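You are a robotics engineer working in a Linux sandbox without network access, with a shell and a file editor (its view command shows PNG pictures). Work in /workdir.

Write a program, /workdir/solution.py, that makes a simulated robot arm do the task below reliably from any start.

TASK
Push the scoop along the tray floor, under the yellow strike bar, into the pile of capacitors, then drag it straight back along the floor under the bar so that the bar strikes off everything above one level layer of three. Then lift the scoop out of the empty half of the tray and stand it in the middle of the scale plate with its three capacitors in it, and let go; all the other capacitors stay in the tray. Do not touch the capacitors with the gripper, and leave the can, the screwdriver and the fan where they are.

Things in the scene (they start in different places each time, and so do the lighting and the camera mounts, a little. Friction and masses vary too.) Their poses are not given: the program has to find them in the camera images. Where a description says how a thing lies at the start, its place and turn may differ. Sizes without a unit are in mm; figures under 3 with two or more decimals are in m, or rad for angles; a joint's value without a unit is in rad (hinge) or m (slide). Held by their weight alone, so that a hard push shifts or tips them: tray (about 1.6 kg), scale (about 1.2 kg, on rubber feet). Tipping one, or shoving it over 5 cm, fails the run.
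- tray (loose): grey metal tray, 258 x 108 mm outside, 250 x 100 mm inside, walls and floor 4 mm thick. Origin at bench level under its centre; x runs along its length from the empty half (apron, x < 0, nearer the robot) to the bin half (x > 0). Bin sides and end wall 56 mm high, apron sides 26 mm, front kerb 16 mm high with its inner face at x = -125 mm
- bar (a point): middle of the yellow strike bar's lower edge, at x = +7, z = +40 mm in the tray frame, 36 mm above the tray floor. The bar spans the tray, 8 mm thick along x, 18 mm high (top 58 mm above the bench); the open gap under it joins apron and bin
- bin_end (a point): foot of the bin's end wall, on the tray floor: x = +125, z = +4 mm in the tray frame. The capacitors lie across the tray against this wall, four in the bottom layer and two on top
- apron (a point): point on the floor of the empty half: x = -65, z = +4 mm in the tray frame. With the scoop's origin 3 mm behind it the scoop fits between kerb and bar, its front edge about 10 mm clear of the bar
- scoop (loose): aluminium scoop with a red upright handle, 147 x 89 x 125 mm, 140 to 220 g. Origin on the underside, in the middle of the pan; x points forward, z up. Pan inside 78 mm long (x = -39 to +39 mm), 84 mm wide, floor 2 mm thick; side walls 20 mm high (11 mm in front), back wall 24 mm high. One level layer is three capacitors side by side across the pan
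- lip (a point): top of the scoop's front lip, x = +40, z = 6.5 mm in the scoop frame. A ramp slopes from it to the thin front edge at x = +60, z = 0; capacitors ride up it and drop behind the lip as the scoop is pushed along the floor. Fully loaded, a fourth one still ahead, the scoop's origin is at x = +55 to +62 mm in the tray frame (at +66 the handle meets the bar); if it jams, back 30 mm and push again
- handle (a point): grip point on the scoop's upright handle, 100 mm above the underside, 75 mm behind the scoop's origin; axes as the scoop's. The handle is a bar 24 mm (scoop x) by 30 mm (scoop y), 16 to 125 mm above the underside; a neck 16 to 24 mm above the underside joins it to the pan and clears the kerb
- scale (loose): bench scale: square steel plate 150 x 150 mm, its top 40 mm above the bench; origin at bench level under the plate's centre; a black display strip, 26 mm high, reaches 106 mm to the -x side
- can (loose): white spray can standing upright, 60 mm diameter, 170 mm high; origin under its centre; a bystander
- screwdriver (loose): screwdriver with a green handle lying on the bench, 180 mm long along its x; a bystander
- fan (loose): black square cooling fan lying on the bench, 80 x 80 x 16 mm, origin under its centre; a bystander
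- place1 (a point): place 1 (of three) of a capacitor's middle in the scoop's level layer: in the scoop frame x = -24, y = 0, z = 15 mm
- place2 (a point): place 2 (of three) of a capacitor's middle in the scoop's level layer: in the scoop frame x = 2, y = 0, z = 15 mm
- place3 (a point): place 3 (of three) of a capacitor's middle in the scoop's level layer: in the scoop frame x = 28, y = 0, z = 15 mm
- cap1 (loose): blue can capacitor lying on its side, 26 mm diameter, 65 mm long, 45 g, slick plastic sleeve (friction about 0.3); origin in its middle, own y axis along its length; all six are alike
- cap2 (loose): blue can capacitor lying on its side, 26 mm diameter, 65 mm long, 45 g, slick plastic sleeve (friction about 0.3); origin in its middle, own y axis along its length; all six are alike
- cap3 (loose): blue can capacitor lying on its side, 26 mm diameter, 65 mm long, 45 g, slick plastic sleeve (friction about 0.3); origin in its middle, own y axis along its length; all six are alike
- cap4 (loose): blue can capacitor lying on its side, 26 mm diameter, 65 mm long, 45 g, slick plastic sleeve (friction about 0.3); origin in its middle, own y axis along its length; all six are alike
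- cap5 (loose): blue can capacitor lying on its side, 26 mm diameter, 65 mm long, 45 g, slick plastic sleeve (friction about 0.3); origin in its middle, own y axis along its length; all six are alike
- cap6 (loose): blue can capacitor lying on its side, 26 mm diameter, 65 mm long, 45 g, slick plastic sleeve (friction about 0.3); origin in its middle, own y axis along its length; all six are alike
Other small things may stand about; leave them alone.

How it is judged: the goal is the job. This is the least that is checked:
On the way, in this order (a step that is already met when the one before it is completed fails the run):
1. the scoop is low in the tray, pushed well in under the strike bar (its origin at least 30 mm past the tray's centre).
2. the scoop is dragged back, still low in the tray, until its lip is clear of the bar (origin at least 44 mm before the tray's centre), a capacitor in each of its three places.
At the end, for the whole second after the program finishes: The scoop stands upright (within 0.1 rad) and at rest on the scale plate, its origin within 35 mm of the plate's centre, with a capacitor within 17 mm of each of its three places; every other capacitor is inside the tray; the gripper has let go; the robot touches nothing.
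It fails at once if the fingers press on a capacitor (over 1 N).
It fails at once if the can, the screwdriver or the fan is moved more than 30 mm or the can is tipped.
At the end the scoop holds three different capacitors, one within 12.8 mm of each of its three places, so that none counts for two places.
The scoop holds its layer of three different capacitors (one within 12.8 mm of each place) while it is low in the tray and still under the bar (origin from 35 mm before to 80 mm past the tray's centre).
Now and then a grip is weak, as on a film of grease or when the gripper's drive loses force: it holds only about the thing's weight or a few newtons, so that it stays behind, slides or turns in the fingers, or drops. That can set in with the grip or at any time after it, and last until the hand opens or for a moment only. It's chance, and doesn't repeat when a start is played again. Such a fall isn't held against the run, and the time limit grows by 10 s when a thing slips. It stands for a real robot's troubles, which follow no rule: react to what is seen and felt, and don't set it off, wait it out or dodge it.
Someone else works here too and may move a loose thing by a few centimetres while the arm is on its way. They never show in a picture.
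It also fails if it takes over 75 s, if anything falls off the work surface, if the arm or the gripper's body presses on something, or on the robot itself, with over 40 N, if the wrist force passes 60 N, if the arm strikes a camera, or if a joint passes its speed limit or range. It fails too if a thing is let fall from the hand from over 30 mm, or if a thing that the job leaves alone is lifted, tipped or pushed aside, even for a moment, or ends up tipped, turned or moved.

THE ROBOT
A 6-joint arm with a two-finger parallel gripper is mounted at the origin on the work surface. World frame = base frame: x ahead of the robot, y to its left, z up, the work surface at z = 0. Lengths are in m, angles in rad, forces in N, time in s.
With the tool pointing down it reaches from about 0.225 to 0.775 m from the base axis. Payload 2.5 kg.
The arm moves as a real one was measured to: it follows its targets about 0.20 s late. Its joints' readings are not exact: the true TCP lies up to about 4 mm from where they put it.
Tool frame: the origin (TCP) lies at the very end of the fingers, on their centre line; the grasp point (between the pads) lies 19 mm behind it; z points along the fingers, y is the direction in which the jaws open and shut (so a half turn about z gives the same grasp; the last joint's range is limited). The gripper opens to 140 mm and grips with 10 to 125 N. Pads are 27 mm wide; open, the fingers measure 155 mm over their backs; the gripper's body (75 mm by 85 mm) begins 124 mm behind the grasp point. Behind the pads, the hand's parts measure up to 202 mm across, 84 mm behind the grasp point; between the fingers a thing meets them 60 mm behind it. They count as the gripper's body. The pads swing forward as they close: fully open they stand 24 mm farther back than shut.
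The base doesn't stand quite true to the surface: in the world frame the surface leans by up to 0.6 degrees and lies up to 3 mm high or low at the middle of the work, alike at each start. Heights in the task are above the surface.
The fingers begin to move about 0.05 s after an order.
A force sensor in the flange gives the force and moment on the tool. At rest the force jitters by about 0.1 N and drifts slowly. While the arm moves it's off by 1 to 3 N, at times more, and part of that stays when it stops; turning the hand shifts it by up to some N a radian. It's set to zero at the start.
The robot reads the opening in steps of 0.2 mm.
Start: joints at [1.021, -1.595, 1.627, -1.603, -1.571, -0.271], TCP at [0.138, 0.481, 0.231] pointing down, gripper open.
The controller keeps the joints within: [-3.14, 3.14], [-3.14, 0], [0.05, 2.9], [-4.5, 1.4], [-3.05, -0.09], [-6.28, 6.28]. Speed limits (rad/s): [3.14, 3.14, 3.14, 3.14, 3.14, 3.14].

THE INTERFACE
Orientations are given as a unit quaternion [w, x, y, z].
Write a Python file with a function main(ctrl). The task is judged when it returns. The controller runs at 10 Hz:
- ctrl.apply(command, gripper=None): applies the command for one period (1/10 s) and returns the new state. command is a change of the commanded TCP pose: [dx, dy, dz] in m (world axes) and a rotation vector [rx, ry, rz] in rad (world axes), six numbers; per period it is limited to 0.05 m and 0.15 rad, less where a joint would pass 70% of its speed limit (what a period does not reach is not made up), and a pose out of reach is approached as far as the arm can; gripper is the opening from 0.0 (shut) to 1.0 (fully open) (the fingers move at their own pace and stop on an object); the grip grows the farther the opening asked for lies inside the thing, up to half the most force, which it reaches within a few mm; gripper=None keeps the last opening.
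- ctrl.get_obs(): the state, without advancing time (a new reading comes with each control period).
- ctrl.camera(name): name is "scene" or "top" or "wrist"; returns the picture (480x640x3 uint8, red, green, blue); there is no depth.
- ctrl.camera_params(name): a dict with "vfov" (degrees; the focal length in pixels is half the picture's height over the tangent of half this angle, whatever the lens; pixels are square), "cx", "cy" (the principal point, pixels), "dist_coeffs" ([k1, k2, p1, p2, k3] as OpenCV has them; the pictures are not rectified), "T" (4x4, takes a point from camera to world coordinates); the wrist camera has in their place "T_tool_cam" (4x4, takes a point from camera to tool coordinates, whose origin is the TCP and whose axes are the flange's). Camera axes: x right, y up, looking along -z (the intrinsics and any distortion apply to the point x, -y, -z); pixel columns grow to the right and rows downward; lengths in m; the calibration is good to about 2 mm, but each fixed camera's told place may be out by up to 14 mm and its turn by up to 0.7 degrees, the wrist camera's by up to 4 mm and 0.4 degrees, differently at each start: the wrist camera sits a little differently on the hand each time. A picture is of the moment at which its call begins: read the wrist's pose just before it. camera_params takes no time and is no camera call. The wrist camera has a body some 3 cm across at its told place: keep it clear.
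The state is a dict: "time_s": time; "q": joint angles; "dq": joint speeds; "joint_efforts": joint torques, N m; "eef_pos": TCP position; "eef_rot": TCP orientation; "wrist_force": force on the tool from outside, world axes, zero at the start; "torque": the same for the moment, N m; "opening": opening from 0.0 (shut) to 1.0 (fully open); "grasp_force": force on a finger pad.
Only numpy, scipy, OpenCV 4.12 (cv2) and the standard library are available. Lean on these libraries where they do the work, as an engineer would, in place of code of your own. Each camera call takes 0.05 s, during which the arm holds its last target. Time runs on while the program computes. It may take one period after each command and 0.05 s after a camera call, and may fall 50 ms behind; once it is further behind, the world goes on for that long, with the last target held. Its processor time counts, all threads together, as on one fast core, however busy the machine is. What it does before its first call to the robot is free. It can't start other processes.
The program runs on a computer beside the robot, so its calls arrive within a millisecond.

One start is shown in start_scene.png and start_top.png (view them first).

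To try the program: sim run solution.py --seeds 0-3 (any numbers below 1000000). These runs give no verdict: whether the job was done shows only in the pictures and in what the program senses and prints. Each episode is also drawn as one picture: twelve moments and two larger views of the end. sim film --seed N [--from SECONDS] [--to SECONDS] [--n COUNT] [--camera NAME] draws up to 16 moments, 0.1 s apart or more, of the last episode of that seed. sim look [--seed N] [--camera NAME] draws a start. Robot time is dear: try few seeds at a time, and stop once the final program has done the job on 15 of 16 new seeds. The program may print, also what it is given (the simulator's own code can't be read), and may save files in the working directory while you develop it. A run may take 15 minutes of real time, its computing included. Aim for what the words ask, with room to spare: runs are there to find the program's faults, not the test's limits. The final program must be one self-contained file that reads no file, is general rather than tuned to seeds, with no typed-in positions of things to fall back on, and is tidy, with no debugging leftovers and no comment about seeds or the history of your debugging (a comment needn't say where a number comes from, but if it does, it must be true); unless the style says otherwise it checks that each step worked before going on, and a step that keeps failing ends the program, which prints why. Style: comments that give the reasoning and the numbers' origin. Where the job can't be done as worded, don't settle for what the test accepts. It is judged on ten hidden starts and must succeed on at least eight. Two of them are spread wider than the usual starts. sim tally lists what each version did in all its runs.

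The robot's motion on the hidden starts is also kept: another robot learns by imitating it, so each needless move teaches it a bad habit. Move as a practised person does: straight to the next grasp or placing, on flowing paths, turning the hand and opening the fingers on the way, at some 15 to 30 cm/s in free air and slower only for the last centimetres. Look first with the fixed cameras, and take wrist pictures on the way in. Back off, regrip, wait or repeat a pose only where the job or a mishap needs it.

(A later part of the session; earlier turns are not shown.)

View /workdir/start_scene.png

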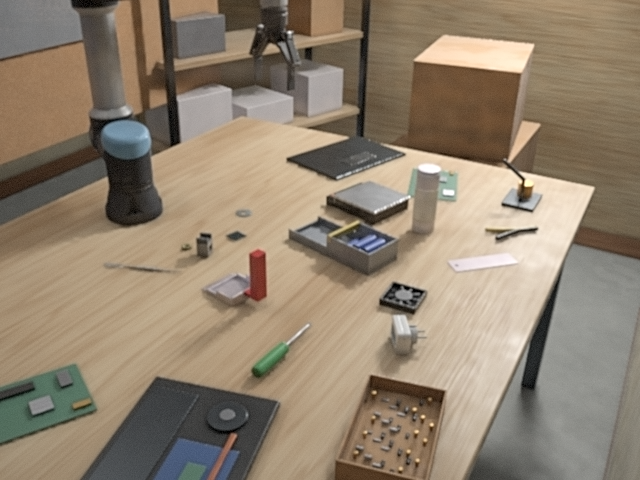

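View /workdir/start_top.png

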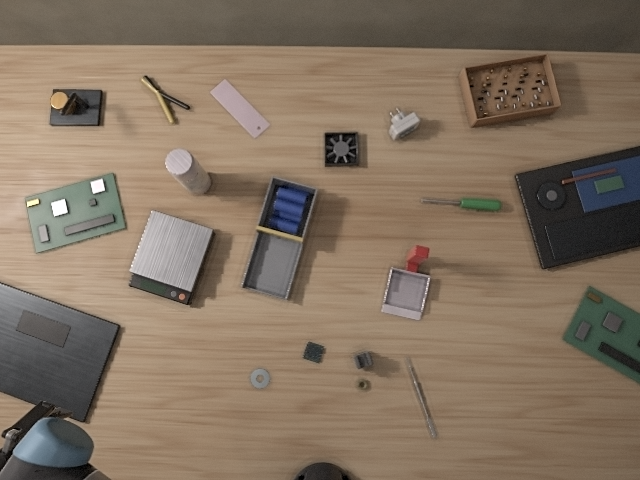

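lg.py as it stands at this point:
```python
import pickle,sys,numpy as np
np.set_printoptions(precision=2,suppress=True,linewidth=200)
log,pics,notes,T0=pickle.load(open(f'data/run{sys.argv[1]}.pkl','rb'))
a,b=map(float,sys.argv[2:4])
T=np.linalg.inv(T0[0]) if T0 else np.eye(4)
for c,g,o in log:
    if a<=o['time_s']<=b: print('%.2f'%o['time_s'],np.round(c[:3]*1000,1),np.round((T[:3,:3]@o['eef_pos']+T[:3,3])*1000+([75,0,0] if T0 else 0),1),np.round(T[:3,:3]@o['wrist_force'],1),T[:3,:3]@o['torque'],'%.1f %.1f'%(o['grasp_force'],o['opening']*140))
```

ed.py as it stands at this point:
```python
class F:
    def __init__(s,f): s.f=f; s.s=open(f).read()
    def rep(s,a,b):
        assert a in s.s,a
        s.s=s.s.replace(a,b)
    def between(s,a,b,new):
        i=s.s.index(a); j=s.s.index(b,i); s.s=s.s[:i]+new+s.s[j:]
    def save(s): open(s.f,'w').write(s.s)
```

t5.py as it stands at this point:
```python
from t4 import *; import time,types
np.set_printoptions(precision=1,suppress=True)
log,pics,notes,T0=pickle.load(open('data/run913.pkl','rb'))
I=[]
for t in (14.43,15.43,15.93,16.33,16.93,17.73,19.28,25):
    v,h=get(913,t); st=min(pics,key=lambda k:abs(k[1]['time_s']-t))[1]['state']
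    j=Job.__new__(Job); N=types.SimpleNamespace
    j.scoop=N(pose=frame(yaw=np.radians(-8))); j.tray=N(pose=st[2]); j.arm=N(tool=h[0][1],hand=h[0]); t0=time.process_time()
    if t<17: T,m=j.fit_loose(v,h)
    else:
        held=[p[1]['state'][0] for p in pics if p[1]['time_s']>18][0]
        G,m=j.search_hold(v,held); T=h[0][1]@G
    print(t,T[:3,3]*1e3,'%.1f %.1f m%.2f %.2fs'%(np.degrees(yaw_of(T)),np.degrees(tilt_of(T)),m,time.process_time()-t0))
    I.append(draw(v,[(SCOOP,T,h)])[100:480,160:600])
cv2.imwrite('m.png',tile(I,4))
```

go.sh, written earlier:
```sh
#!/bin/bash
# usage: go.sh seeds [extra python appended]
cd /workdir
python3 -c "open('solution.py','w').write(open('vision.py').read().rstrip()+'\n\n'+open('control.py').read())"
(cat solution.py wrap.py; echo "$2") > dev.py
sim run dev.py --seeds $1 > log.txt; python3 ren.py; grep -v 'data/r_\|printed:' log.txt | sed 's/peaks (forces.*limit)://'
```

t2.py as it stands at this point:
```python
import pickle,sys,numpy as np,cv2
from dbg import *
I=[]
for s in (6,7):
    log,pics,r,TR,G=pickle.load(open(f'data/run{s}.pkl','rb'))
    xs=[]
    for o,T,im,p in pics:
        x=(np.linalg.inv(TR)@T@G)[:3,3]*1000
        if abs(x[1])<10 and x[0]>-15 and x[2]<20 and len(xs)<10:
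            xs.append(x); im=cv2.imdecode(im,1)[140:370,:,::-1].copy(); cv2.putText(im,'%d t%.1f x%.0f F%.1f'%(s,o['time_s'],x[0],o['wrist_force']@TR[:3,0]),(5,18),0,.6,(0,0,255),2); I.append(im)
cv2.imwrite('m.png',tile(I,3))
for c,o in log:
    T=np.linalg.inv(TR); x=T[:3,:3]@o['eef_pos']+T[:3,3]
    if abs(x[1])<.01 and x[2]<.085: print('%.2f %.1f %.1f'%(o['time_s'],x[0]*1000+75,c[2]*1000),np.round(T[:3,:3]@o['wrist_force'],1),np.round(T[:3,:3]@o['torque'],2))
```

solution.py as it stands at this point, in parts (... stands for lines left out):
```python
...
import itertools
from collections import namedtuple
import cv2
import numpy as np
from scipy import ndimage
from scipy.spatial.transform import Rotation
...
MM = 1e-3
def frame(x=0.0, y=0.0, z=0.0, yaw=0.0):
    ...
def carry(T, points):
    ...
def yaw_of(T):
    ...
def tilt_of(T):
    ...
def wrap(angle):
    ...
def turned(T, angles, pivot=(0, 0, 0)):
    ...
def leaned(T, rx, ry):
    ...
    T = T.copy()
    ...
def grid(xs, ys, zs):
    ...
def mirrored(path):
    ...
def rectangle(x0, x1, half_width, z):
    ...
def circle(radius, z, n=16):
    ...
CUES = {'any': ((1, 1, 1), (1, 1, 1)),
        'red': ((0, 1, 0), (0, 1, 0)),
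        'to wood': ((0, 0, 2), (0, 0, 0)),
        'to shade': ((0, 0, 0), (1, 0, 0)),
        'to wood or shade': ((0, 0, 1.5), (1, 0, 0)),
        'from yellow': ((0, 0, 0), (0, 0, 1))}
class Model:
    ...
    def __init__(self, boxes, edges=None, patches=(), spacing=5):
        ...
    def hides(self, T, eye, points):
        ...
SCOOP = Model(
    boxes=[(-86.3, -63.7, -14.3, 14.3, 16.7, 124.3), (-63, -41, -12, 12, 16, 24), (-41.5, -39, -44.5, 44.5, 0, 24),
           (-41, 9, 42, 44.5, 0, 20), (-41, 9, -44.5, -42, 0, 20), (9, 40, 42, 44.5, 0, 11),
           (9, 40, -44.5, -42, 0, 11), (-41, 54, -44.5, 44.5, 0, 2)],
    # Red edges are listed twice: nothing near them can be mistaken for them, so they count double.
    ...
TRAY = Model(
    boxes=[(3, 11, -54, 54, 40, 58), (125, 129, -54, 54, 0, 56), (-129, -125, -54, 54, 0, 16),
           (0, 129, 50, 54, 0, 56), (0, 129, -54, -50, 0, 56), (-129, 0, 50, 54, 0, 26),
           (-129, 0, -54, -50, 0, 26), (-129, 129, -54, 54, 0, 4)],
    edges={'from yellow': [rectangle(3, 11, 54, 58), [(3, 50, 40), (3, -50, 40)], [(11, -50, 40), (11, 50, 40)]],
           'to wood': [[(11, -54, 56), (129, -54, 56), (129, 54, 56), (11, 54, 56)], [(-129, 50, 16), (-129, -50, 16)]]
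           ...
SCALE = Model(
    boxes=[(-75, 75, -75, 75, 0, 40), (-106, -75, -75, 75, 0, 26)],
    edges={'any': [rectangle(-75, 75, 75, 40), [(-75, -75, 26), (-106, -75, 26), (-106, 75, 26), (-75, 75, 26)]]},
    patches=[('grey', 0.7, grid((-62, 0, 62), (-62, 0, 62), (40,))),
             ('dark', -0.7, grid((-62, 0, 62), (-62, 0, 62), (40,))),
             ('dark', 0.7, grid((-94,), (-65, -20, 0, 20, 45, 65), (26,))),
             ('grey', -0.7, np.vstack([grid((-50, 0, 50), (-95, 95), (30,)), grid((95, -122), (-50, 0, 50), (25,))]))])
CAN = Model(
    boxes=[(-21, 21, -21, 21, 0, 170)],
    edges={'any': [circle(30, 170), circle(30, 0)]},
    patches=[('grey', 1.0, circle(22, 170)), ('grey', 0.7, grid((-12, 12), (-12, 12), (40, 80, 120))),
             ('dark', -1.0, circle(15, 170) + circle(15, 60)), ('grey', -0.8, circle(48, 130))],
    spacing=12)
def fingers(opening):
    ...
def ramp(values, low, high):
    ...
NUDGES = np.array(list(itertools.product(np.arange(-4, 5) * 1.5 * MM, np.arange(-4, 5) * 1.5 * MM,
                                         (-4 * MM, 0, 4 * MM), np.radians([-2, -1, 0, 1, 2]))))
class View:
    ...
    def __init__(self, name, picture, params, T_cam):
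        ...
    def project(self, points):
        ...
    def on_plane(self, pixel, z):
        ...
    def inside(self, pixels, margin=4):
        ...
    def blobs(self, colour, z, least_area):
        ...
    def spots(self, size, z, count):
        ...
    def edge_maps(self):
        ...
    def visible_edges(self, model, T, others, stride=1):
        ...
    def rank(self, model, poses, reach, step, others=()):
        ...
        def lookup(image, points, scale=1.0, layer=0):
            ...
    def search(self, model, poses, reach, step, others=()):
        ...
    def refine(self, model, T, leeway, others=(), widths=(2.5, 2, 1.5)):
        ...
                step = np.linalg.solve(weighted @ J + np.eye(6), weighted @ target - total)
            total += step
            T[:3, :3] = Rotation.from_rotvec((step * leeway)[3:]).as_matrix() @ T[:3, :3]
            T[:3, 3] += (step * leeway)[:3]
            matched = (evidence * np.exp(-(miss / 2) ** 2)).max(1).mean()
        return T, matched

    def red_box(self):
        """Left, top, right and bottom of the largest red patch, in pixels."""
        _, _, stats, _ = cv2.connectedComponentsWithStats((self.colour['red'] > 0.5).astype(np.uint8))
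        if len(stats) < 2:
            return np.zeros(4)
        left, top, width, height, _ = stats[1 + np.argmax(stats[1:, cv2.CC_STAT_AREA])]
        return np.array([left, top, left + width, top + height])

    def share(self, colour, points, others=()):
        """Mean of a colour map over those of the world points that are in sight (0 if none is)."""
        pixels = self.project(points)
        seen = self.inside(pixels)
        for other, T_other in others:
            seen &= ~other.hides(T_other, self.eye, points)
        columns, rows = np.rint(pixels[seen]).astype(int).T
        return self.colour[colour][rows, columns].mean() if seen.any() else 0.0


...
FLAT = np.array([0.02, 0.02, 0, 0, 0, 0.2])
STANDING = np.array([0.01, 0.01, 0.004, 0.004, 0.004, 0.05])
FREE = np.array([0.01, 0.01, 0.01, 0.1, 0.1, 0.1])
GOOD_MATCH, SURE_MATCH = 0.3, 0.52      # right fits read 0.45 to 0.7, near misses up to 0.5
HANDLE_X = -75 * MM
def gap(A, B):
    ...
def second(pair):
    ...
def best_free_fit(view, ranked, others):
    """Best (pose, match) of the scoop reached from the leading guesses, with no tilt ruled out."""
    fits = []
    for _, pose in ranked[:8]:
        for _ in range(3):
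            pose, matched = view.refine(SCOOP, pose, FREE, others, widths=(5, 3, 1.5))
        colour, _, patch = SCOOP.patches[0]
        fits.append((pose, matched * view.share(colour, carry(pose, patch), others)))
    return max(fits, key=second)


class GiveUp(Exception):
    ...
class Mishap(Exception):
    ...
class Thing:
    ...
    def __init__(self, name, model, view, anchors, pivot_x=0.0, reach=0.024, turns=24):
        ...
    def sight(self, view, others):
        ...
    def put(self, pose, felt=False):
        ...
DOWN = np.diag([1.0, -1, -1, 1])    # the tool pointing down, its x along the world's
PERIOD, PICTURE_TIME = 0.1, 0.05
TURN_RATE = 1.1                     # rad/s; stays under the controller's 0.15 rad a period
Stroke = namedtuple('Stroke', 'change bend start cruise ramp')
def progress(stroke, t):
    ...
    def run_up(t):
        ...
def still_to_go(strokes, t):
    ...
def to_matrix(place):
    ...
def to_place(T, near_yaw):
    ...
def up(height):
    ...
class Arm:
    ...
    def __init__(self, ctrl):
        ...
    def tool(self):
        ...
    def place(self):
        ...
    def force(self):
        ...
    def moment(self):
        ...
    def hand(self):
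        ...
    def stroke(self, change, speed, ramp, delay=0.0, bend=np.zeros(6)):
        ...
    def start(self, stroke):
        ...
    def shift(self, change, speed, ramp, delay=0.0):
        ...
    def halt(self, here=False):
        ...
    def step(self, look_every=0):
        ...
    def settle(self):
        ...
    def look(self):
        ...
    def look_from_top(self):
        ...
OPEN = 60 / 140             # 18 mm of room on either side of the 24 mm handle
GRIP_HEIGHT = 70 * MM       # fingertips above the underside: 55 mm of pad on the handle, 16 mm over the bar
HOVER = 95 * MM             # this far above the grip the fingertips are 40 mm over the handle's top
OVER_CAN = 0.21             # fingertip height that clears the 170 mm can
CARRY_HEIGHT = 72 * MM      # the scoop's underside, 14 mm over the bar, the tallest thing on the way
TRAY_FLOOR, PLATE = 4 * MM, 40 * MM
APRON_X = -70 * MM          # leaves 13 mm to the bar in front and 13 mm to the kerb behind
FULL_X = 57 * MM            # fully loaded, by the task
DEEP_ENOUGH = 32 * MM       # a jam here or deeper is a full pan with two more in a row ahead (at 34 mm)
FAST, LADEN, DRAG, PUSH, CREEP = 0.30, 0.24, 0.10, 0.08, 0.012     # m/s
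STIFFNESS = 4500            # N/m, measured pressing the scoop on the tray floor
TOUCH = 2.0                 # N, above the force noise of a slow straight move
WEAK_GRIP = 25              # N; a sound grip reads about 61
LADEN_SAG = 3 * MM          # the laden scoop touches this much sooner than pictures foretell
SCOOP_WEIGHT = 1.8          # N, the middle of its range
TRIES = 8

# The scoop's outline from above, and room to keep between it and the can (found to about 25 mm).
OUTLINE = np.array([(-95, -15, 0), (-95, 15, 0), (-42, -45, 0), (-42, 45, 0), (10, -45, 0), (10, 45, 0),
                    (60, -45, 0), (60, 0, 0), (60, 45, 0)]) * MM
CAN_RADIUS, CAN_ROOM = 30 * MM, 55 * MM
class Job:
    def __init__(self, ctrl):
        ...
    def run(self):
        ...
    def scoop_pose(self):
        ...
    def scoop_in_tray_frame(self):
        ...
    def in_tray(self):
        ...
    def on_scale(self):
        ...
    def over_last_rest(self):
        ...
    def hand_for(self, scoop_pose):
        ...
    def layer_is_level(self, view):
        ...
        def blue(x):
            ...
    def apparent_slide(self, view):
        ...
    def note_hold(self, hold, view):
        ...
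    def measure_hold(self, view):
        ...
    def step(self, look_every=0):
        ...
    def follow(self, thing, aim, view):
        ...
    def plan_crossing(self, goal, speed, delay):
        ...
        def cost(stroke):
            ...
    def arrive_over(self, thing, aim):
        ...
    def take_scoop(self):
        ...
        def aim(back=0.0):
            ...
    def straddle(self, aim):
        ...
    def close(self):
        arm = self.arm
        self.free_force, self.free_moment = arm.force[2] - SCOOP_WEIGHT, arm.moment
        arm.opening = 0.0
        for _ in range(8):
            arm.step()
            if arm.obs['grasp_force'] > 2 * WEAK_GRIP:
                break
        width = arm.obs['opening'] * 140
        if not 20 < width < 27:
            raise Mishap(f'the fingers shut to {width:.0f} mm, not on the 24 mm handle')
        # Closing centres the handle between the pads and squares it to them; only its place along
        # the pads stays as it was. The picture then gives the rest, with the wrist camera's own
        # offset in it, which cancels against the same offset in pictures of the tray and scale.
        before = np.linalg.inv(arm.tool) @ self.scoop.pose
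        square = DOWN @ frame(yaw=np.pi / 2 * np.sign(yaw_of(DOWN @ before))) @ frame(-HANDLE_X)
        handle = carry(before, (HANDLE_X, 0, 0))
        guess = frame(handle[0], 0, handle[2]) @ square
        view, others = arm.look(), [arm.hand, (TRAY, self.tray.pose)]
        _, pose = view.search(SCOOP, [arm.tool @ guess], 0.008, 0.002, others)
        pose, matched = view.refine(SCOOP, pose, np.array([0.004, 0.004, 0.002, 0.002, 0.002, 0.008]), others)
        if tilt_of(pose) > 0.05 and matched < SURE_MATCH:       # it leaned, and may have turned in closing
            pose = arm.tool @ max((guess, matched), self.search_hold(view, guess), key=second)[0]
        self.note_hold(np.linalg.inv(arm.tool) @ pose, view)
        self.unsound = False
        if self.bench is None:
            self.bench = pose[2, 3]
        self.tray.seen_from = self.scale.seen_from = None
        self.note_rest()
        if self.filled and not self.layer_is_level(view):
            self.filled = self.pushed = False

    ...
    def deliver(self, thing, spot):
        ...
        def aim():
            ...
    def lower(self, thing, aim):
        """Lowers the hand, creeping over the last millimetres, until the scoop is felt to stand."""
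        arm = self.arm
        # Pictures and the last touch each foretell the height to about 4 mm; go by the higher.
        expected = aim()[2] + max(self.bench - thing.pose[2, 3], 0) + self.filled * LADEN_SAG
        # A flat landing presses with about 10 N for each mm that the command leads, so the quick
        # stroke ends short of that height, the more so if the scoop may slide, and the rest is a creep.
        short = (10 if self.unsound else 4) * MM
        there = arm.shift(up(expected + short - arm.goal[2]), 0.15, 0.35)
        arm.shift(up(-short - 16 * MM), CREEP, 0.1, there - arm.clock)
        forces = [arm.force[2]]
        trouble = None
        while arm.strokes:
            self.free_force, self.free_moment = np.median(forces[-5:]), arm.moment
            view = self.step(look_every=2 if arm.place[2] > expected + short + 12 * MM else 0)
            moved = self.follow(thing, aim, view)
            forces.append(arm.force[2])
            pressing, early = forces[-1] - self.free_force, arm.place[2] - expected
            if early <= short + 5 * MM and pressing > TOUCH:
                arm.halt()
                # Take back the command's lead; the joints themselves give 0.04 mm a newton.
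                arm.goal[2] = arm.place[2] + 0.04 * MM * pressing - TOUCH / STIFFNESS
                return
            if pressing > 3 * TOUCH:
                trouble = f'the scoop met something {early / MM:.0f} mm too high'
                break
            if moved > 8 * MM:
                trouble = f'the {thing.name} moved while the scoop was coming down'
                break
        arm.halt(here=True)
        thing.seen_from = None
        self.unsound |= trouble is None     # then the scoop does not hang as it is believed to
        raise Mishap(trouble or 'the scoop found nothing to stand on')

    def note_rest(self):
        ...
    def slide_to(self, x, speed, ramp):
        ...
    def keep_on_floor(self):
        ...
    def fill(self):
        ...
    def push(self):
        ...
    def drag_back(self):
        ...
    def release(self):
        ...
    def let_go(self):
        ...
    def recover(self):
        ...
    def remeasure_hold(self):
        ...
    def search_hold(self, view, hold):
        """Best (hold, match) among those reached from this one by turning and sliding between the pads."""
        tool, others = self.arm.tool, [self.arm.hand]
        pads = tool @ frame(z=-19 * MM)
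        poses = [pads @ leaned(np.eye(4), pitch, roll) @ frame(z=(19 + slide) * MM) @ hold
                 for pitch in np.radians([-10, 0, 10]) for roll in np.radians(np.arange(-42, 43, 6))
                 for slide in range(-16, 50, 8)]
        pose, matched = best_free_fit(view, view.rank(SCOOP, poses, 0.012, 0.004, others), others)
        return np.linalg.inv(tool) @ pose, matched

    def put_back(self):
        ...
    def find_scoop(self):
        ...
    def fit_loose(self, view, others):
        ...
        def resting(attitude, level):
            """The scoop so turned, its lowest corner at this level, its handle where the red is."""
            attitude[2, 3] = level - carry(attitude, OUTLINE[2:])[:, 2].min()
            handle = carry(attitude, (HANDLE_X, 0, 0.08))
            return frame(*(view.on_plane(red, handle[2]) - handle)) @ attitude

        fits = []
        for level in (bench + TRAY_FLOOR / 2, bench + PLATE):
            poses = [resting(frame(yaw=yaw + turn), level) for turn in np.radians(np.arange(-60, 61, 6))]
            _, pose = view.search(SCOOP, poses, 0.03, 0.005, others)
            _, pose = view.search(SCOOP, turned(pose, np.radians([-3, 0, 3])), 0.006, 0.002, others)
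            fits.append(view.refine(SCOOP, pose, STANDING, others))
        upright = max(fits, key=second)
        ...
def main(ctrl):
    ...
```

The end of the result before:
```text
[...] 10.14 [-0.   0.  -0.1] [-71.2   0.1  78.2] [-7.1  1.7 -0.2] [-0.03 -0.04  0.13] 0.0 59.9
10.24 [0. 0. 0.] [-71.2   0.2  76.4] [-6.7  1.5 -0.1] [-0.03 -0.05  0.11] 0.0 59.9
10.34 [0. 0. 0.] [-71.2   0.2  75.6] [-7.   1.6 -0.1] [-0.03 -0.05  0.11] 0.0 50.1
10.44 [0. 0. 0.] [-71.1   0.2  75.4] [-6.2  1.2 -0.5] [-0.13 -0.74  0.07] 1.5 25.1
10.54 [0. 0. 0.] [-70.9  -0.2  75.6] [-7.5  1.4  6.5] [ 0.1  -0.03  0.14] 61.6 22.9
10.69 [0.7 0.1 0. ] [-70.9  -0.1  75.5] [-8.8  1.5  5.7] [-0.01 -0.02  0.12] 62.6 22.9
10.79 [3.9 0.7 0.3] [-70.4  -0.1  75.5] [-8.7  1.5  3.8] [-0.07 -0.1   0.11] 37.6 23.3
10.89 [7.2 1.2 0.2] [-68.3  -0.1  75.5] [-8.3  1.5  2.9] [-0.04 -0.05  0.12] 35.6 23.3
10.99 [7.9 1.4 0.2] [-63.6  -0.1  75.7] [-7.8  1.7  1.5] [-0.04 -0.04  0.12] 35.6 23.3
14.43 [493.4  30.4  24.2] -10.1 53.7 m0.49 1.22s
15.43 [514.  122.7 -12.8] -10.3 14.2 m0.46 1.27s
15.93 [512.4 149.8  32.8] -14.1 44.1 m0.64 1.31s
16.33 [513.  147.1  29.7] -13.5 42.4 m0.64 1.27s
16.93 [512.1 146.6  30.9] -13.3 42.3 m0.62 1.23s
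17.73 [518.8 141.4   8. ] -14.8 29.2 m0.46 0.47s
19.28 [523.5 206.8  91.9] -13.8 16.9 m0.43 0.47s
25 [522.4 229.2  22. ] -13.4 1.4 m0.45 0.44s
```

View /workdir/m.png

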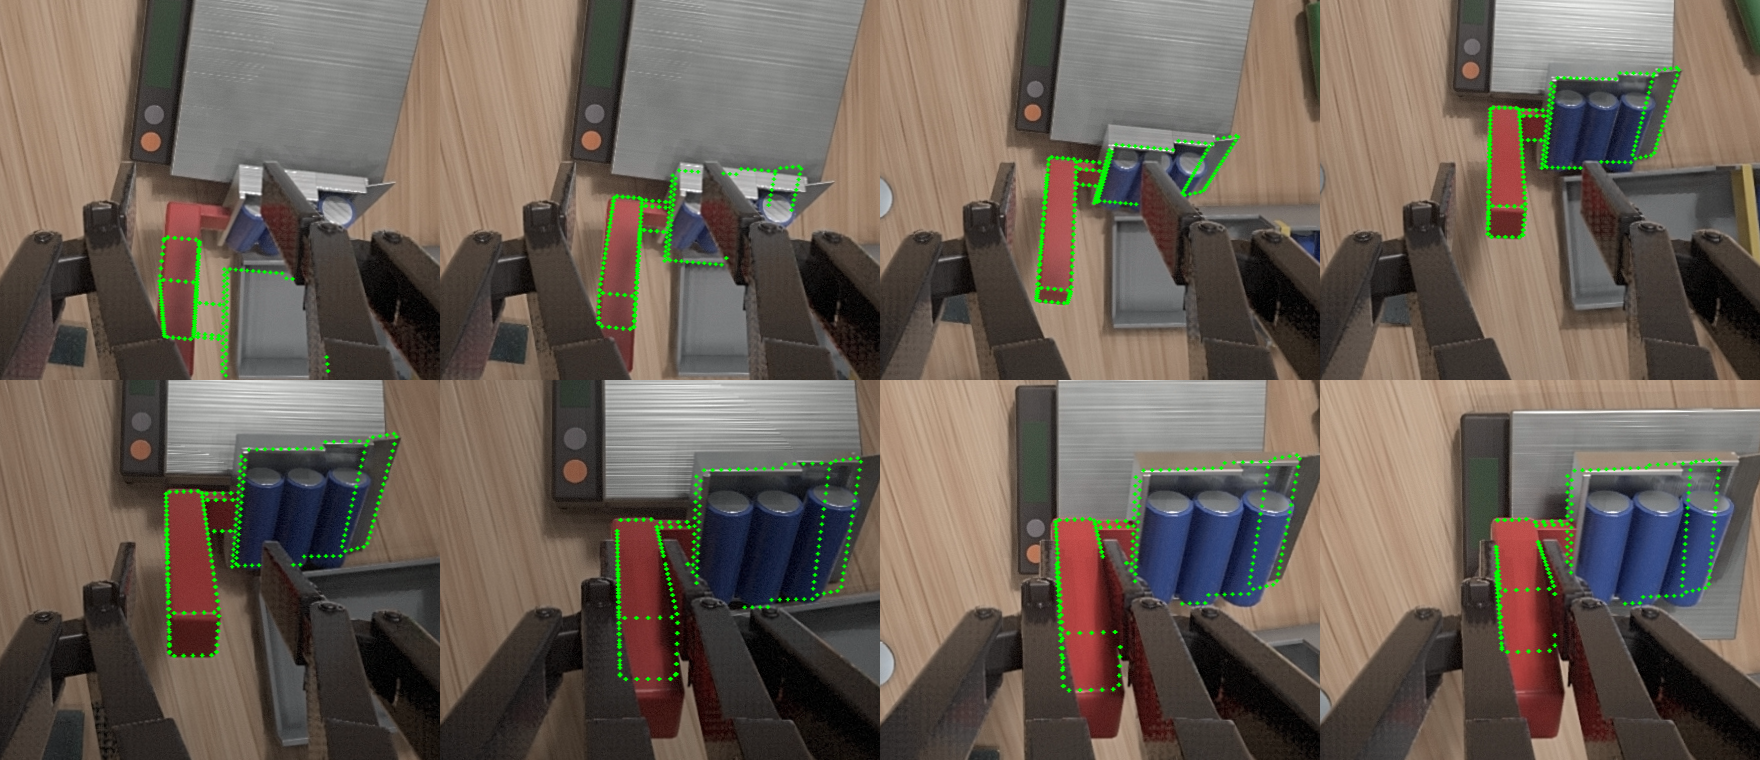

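```bash
cd /workdir; python3 lg.py 9 10.5 18 | awk '{printf "%s:%s/%s ", $1,$(NF-1),$NF}'; echo; python3 - <<'E'
import pickle,glob,numpy as np
for s in range(14):
    try: log=pickle.load(open(f'data/run{s}.pkl','rb'))[0]
    except: continue
    f=np.array([o['grasp_force'] for c,g,o in log if g==0 and o['opening']<.17]); print(s,np.round(np.percentile(f,[0,5,50,100]),0))
from ed import F
c=F('control.py')
c.rep("""        colour, _, patch = SCOOP.patches[0]
        fits.append((pose, matched * view.share(colour, carry(pose, patch), others)))
""","""        fits.append((pose, matched * view.red_agreement(pose, others)))
""")
c.between("    def red_box(","    def share(",'''    def red_patch(self):
        """Pixels (column, row) of the largest red patch."""
        _, labels, stats, _ = cv2.connectedComponentsWithStats((self.colour['red'] > 0.5).astype(np.uint8))
        if len(stats) < 2:
            return np.zeros((1, 2), int)
        return np.argwhere(labels == 1 + np.argmax(stats[1:, cv2.CC_STAT_AREA]))[:, ::-1]

    def red_box(self):
        """Left, top, right and bottom of the largest red patch."""
        patch = self.red_patch()
        return np.concatenate([patch.min(0), patch.max(0)])

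    def red_agreement(self, pose, others):
        """1 if the handle of a scoop at this pose is red and accounts for the red patch, else less."""
        covered = np.zeros(self.size[::-1], np.uint8)
        for box in SCOOP.boxes[:2]:
            corners = self.project(carry(pose, grid(*(box + [-2 * MM, 2 * MM])))).clip(-2000, 2000)
            cv2.fillConvexPoly(covered, cv2.convexHull(np.rint(corners).astype(np.int32)), 1)
        columns, rows = self.red_patch().T
        is_red = self.share('red', carry(pose, SCOOP.patches[0][2]), others)
        return min(1, covered[rows, columns].mean() / 0.9) * min(1, is_red / 0.85)

''')
c.rep("            fits.append(view.refine(SCOOP, pose, STANDING, others))\n","            pose, matched = view.refine(SCOOP, pose, STANDING, others)\n            fits.append((pose, matched * view.red_agreement(pose, others)))\n")
c.rep("TOUCH / STIFFNESS\n                return","TOUCH / STIFFNESS\n                arm.step()\n                return")
c.rep("WEAK_GRIP = 25              # N; a sound grip reads about 61","WEAK_GRIP = 48              # N; a sound grip reads 60 to 70")
c.rep("> 2 * WEAK_GRIP","> WEAK_GRIP")
c.rep("range(-16, 50, 8)","range(-24, 50, 8)")
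c.save()
E
python3 -c "open('solution.py','w').write(open('vision.py').read().rstrip()+'\n\n'+open('control.py').read())"; OMP_NUM_THREADS=1 python3 t5.py
```

```text
10.54:61.6/22.9 10.69:62.6/22.9 10.79:37.6/23.3 10.89:35.6/23.3 10.99:35.6/23.3 11.09:35.6/23.3 11.19:35.6/23.3 11.29:35.6/23.3 11.39:35.5/23.3 11.49:35.5/23.3 11.59:35.5/23.3 11.69:35.5/23.3 11.79:35.6/23.3 11.89:35.6/23.3 11.99:35.6/23.3 12.09:35.7/23.3 12.19:35.5/23.3 12.29:36.0/23.3 12.39:35.2/23.3 12.49:35.3/23.3 12.59:35.2/23.3 12.74:35.3/23.3 12.84:35.1/23.3 12.99:35.0/23.3 13.09:35.0/23.3 13.24:34.9/23.3 13.34:34.9/23.3 13.49:34.8/23.3 13.59:34.9/23.3 13.74:34.9/23.3 13.84:34.9/23.3 13.99:34.9/23.3 14.09:34.9/23.3 14.24:34.9/23.3 14.39:34.9/23.3 14.54:33.8/23.3 14.64:67.2/22.7 14.79:67.2/22.7 14.89:67.2/22.7 15.04:67.2/22.7 15.14:67.2/22.7 15.29:67.2/22.7 15.39:67.2/22.7 15.54:67.2/22.7 15.64:67.2/22.7 15.79:67.2/22.7 15.89:67.2/22.7 16.04:67.2/22.7 16.14:67.2/22.7 16.29:67.2/22.7 16.39:67.2/22.7 16.54:67.2/22.7 16.64:67.2/22.7 16.74:67.2/22.7 16.84:67.2/22.7 16.94:67.2/22.7 17.04:67.2/22.7 17.14:67.2/22.7 17.24:67.2/22.7 17.34:67.6/22.7 17.44:0.0/32.6 17.54:0.0/57.5 17.64:0.0/59.9 17.74:0.0/59.9 17.84:0.0/59.9 17.94:0.0/59.9 
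0 [63. 63. 63. 67.]
1 [62. 62. 63. 67.]
2 [61. 61. 61. 66.]
3 [62. 62. 63. 67.]
4 [61. 61. 61. 66.]
5 [61. 62. 63. 67.]
8 [62. 62. 63. 67.]
9 [34. 35. 61. 68.]
10 [61. 61. 64. 70.]
11 [61. 61. 62. 64.]
12 [60. 60. 62. 65.]
13 [61. 61. 61. 64.]
14.43 [513.3 122.9 -11.6] -9.2 15.7 m0.49 1.22s
15.43 [514.  122.7 -12.8] -10.3 14.2 m0.46 1.22s
15.93 [512.4 149.8  32.8] -14.1 44.1 m0.65 1.24s
16.33 [513.  147.1  29.7] -13.5 42.4 m0.64 1.23s
16.93 [512.1 146.6  30.9] -13.3 42.3 m0.62 1.21s
17.73 [517.7 143.3  15.7] -13.9 33.9 m0.38 0.53s
19.28 [523.  208.6  93. ] -13.6 19.5 m0.35 0.52s
25 [525.2 238.8  63.1] -14.3 4.7 m0.35 0.50s
```

```bash
cd /workdir; ./go.sh 13 "GAP=.24;HOOK=SLIP(lambda j,p:p=='deliver' and j.filled and D(j,j.scale)<.12,.5)" ; ./go.sh 14 "GAP=.3;HOOK=SLIP(lambda j,p:p=='deliver' and TY(j)<.09,.35)"; ./go.sh 15 "GAP=.19;HOOK=SLIP(lambda j,p:p=='deliver' and j.filled and j.scoop_pose()[2,3]>.02,9)"; ./go.sh 16 "GAP=.3;HOOK=SLIP(lambda j,p:p=='deliver' and j.filled and D(j,j.scale)<.22,.35)"
```

```text
seed 13: ran (22.16 s, 1.16 s of it while the program computed)
   {'wrist_N': 7.15, 'joint_speed': 0.29}; upsets: ['scoop was moved 32 mm at 2.9 s']
    touch early 1.4 F 10.0 [-69.2  -0.1   5.5] y0.1 t0.1
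    push [54.7 -0.   5.9] y-0.2 t0.0
    drag True [-64.3  -0.3   4.9] y0.0 t0.0 tray moved [ 0.5 -0. ]
       [emulated slip at 13.9]
    14.0 s: the grip has lost its force
    rehold False [-0.4 76.4 68. ] y90.2 t0.0 z 72
    found [517.2 163.   43.3] y-17.8 t0.3 in tray frame [-96.5 121.4  38.7] y-9.7 t0.3
    touch early 3.9 F 7.7 
    done: three capacitors in the scoop, 4 mm from the middle of the plate (pushed in to 55 mm)
    end 20.7
seed 13 drawn, picture: /workdir/pics/film_43_13.png
1 run
seed 14: ran (27.17 s, 3.73 s of it while the program computed)
   {'wrist_N': 29.32, 'joint_speed': 0.34}
       [emulated slip at 7.5]
    7.6 s: the grip has lost its force
    rehold False [ -0.3 -74.3  68.8] y-90.2 t0.1 z 72
    found [509.1 121.7   5.2] y54.7 t0.1 in tray frame [-30.9 128.4   2.9] y42.1 t0.1
    touch early -0.2 F 12.3 [-69.4  -0.3   3.9] y-0.0 t0.1
    push [53.7  0.7  5.7] y0.1 t0.0
    drag True [-63.4  -0.2   4.9] y-0.0 t0.0 tray moved [ 1.1 -0.2]
    touch early 3.6 F 11.2 
    done: three capacitors in the scoop, 1 mm from the middle of the plate (pushed in to 54 mm)
    end 25.8
seed 14 drawn, picture: /workdir/pics/film_44_14.png
1 run
seed 15: ran (27.08 s, 1.28 s of it while the program computed)
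   {'wrist_N': 14.59, 'joint_speed': 0.39}
    touch early -4.3 F 11.7 [-69.2  -0.   -0.1] y0.0 t0.1
    push [56.1  1.   6.3] y0.0 t0.0
    drag True [-63.3  -0.6   4.9] y-0.0 t0.0 tray moved [-0.8  0.1]
       [emulated slip at 15.2]
    15.3 s: the grip has lost its force
    rehold False [ -0.3 -82.3 121. ] y-87.7 t1.3 z 11
    found [444.   -0.1   3.3] y-17.6 t0.1 in tray frame [-67.2   1.    3.7] y-2.2 t0.1
    push [21.   0.6  4.6] y0.4 t0.0
    drag True [-63.4   0.1   4.1] y0.1 t0.0 tray moved [16.2 -4.6]
    touch early -1.2 F 16.1 
    done: three capacitors in the scoop, 4 mm from the middle of the plate (pushed in to 56 mm)
    end 25.6
seed 15 drawn, picture: /workdir/pics/film_45_15.png
1 run
seed 16: ran (21.69 s, 1.04 s of it while the program computed)
   {'wrist_N': 19.71, 'joint_speed': 0.43}; upsets: ['scoop was moved 20 mm at 1.7 s']
    touch early 1.2 F 22.8 [-68.9  -0.4   5.4] y0.0 t0.2
    push [53.8 -0.4  5.6] y-0.2 t0.0
    drag True [-64.5  -0.2   4.8] y-0.1 t0.0 tray moved [0.7 0.2]
       [emulated slip at 13.0]
    13.1 s: the grip has lost its force
    rehold False [ 22.   70.2 137.8] y86.2 t1.0 z 5
    found [ 413.3 -180.4    6.5] y-2.3 t0.1 in tray frame [ -71.8 -168.3    2.8] y2.8 t0.1
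    touch early 4.9 F 20.8 
    done: three capacitors in the scoop, 1 mm from the middle of the plate (pushed in to 54 mm)
    end 20.3
seed 16 drawn, picture: /workdir/pics/film_46_16.png
1 run
```

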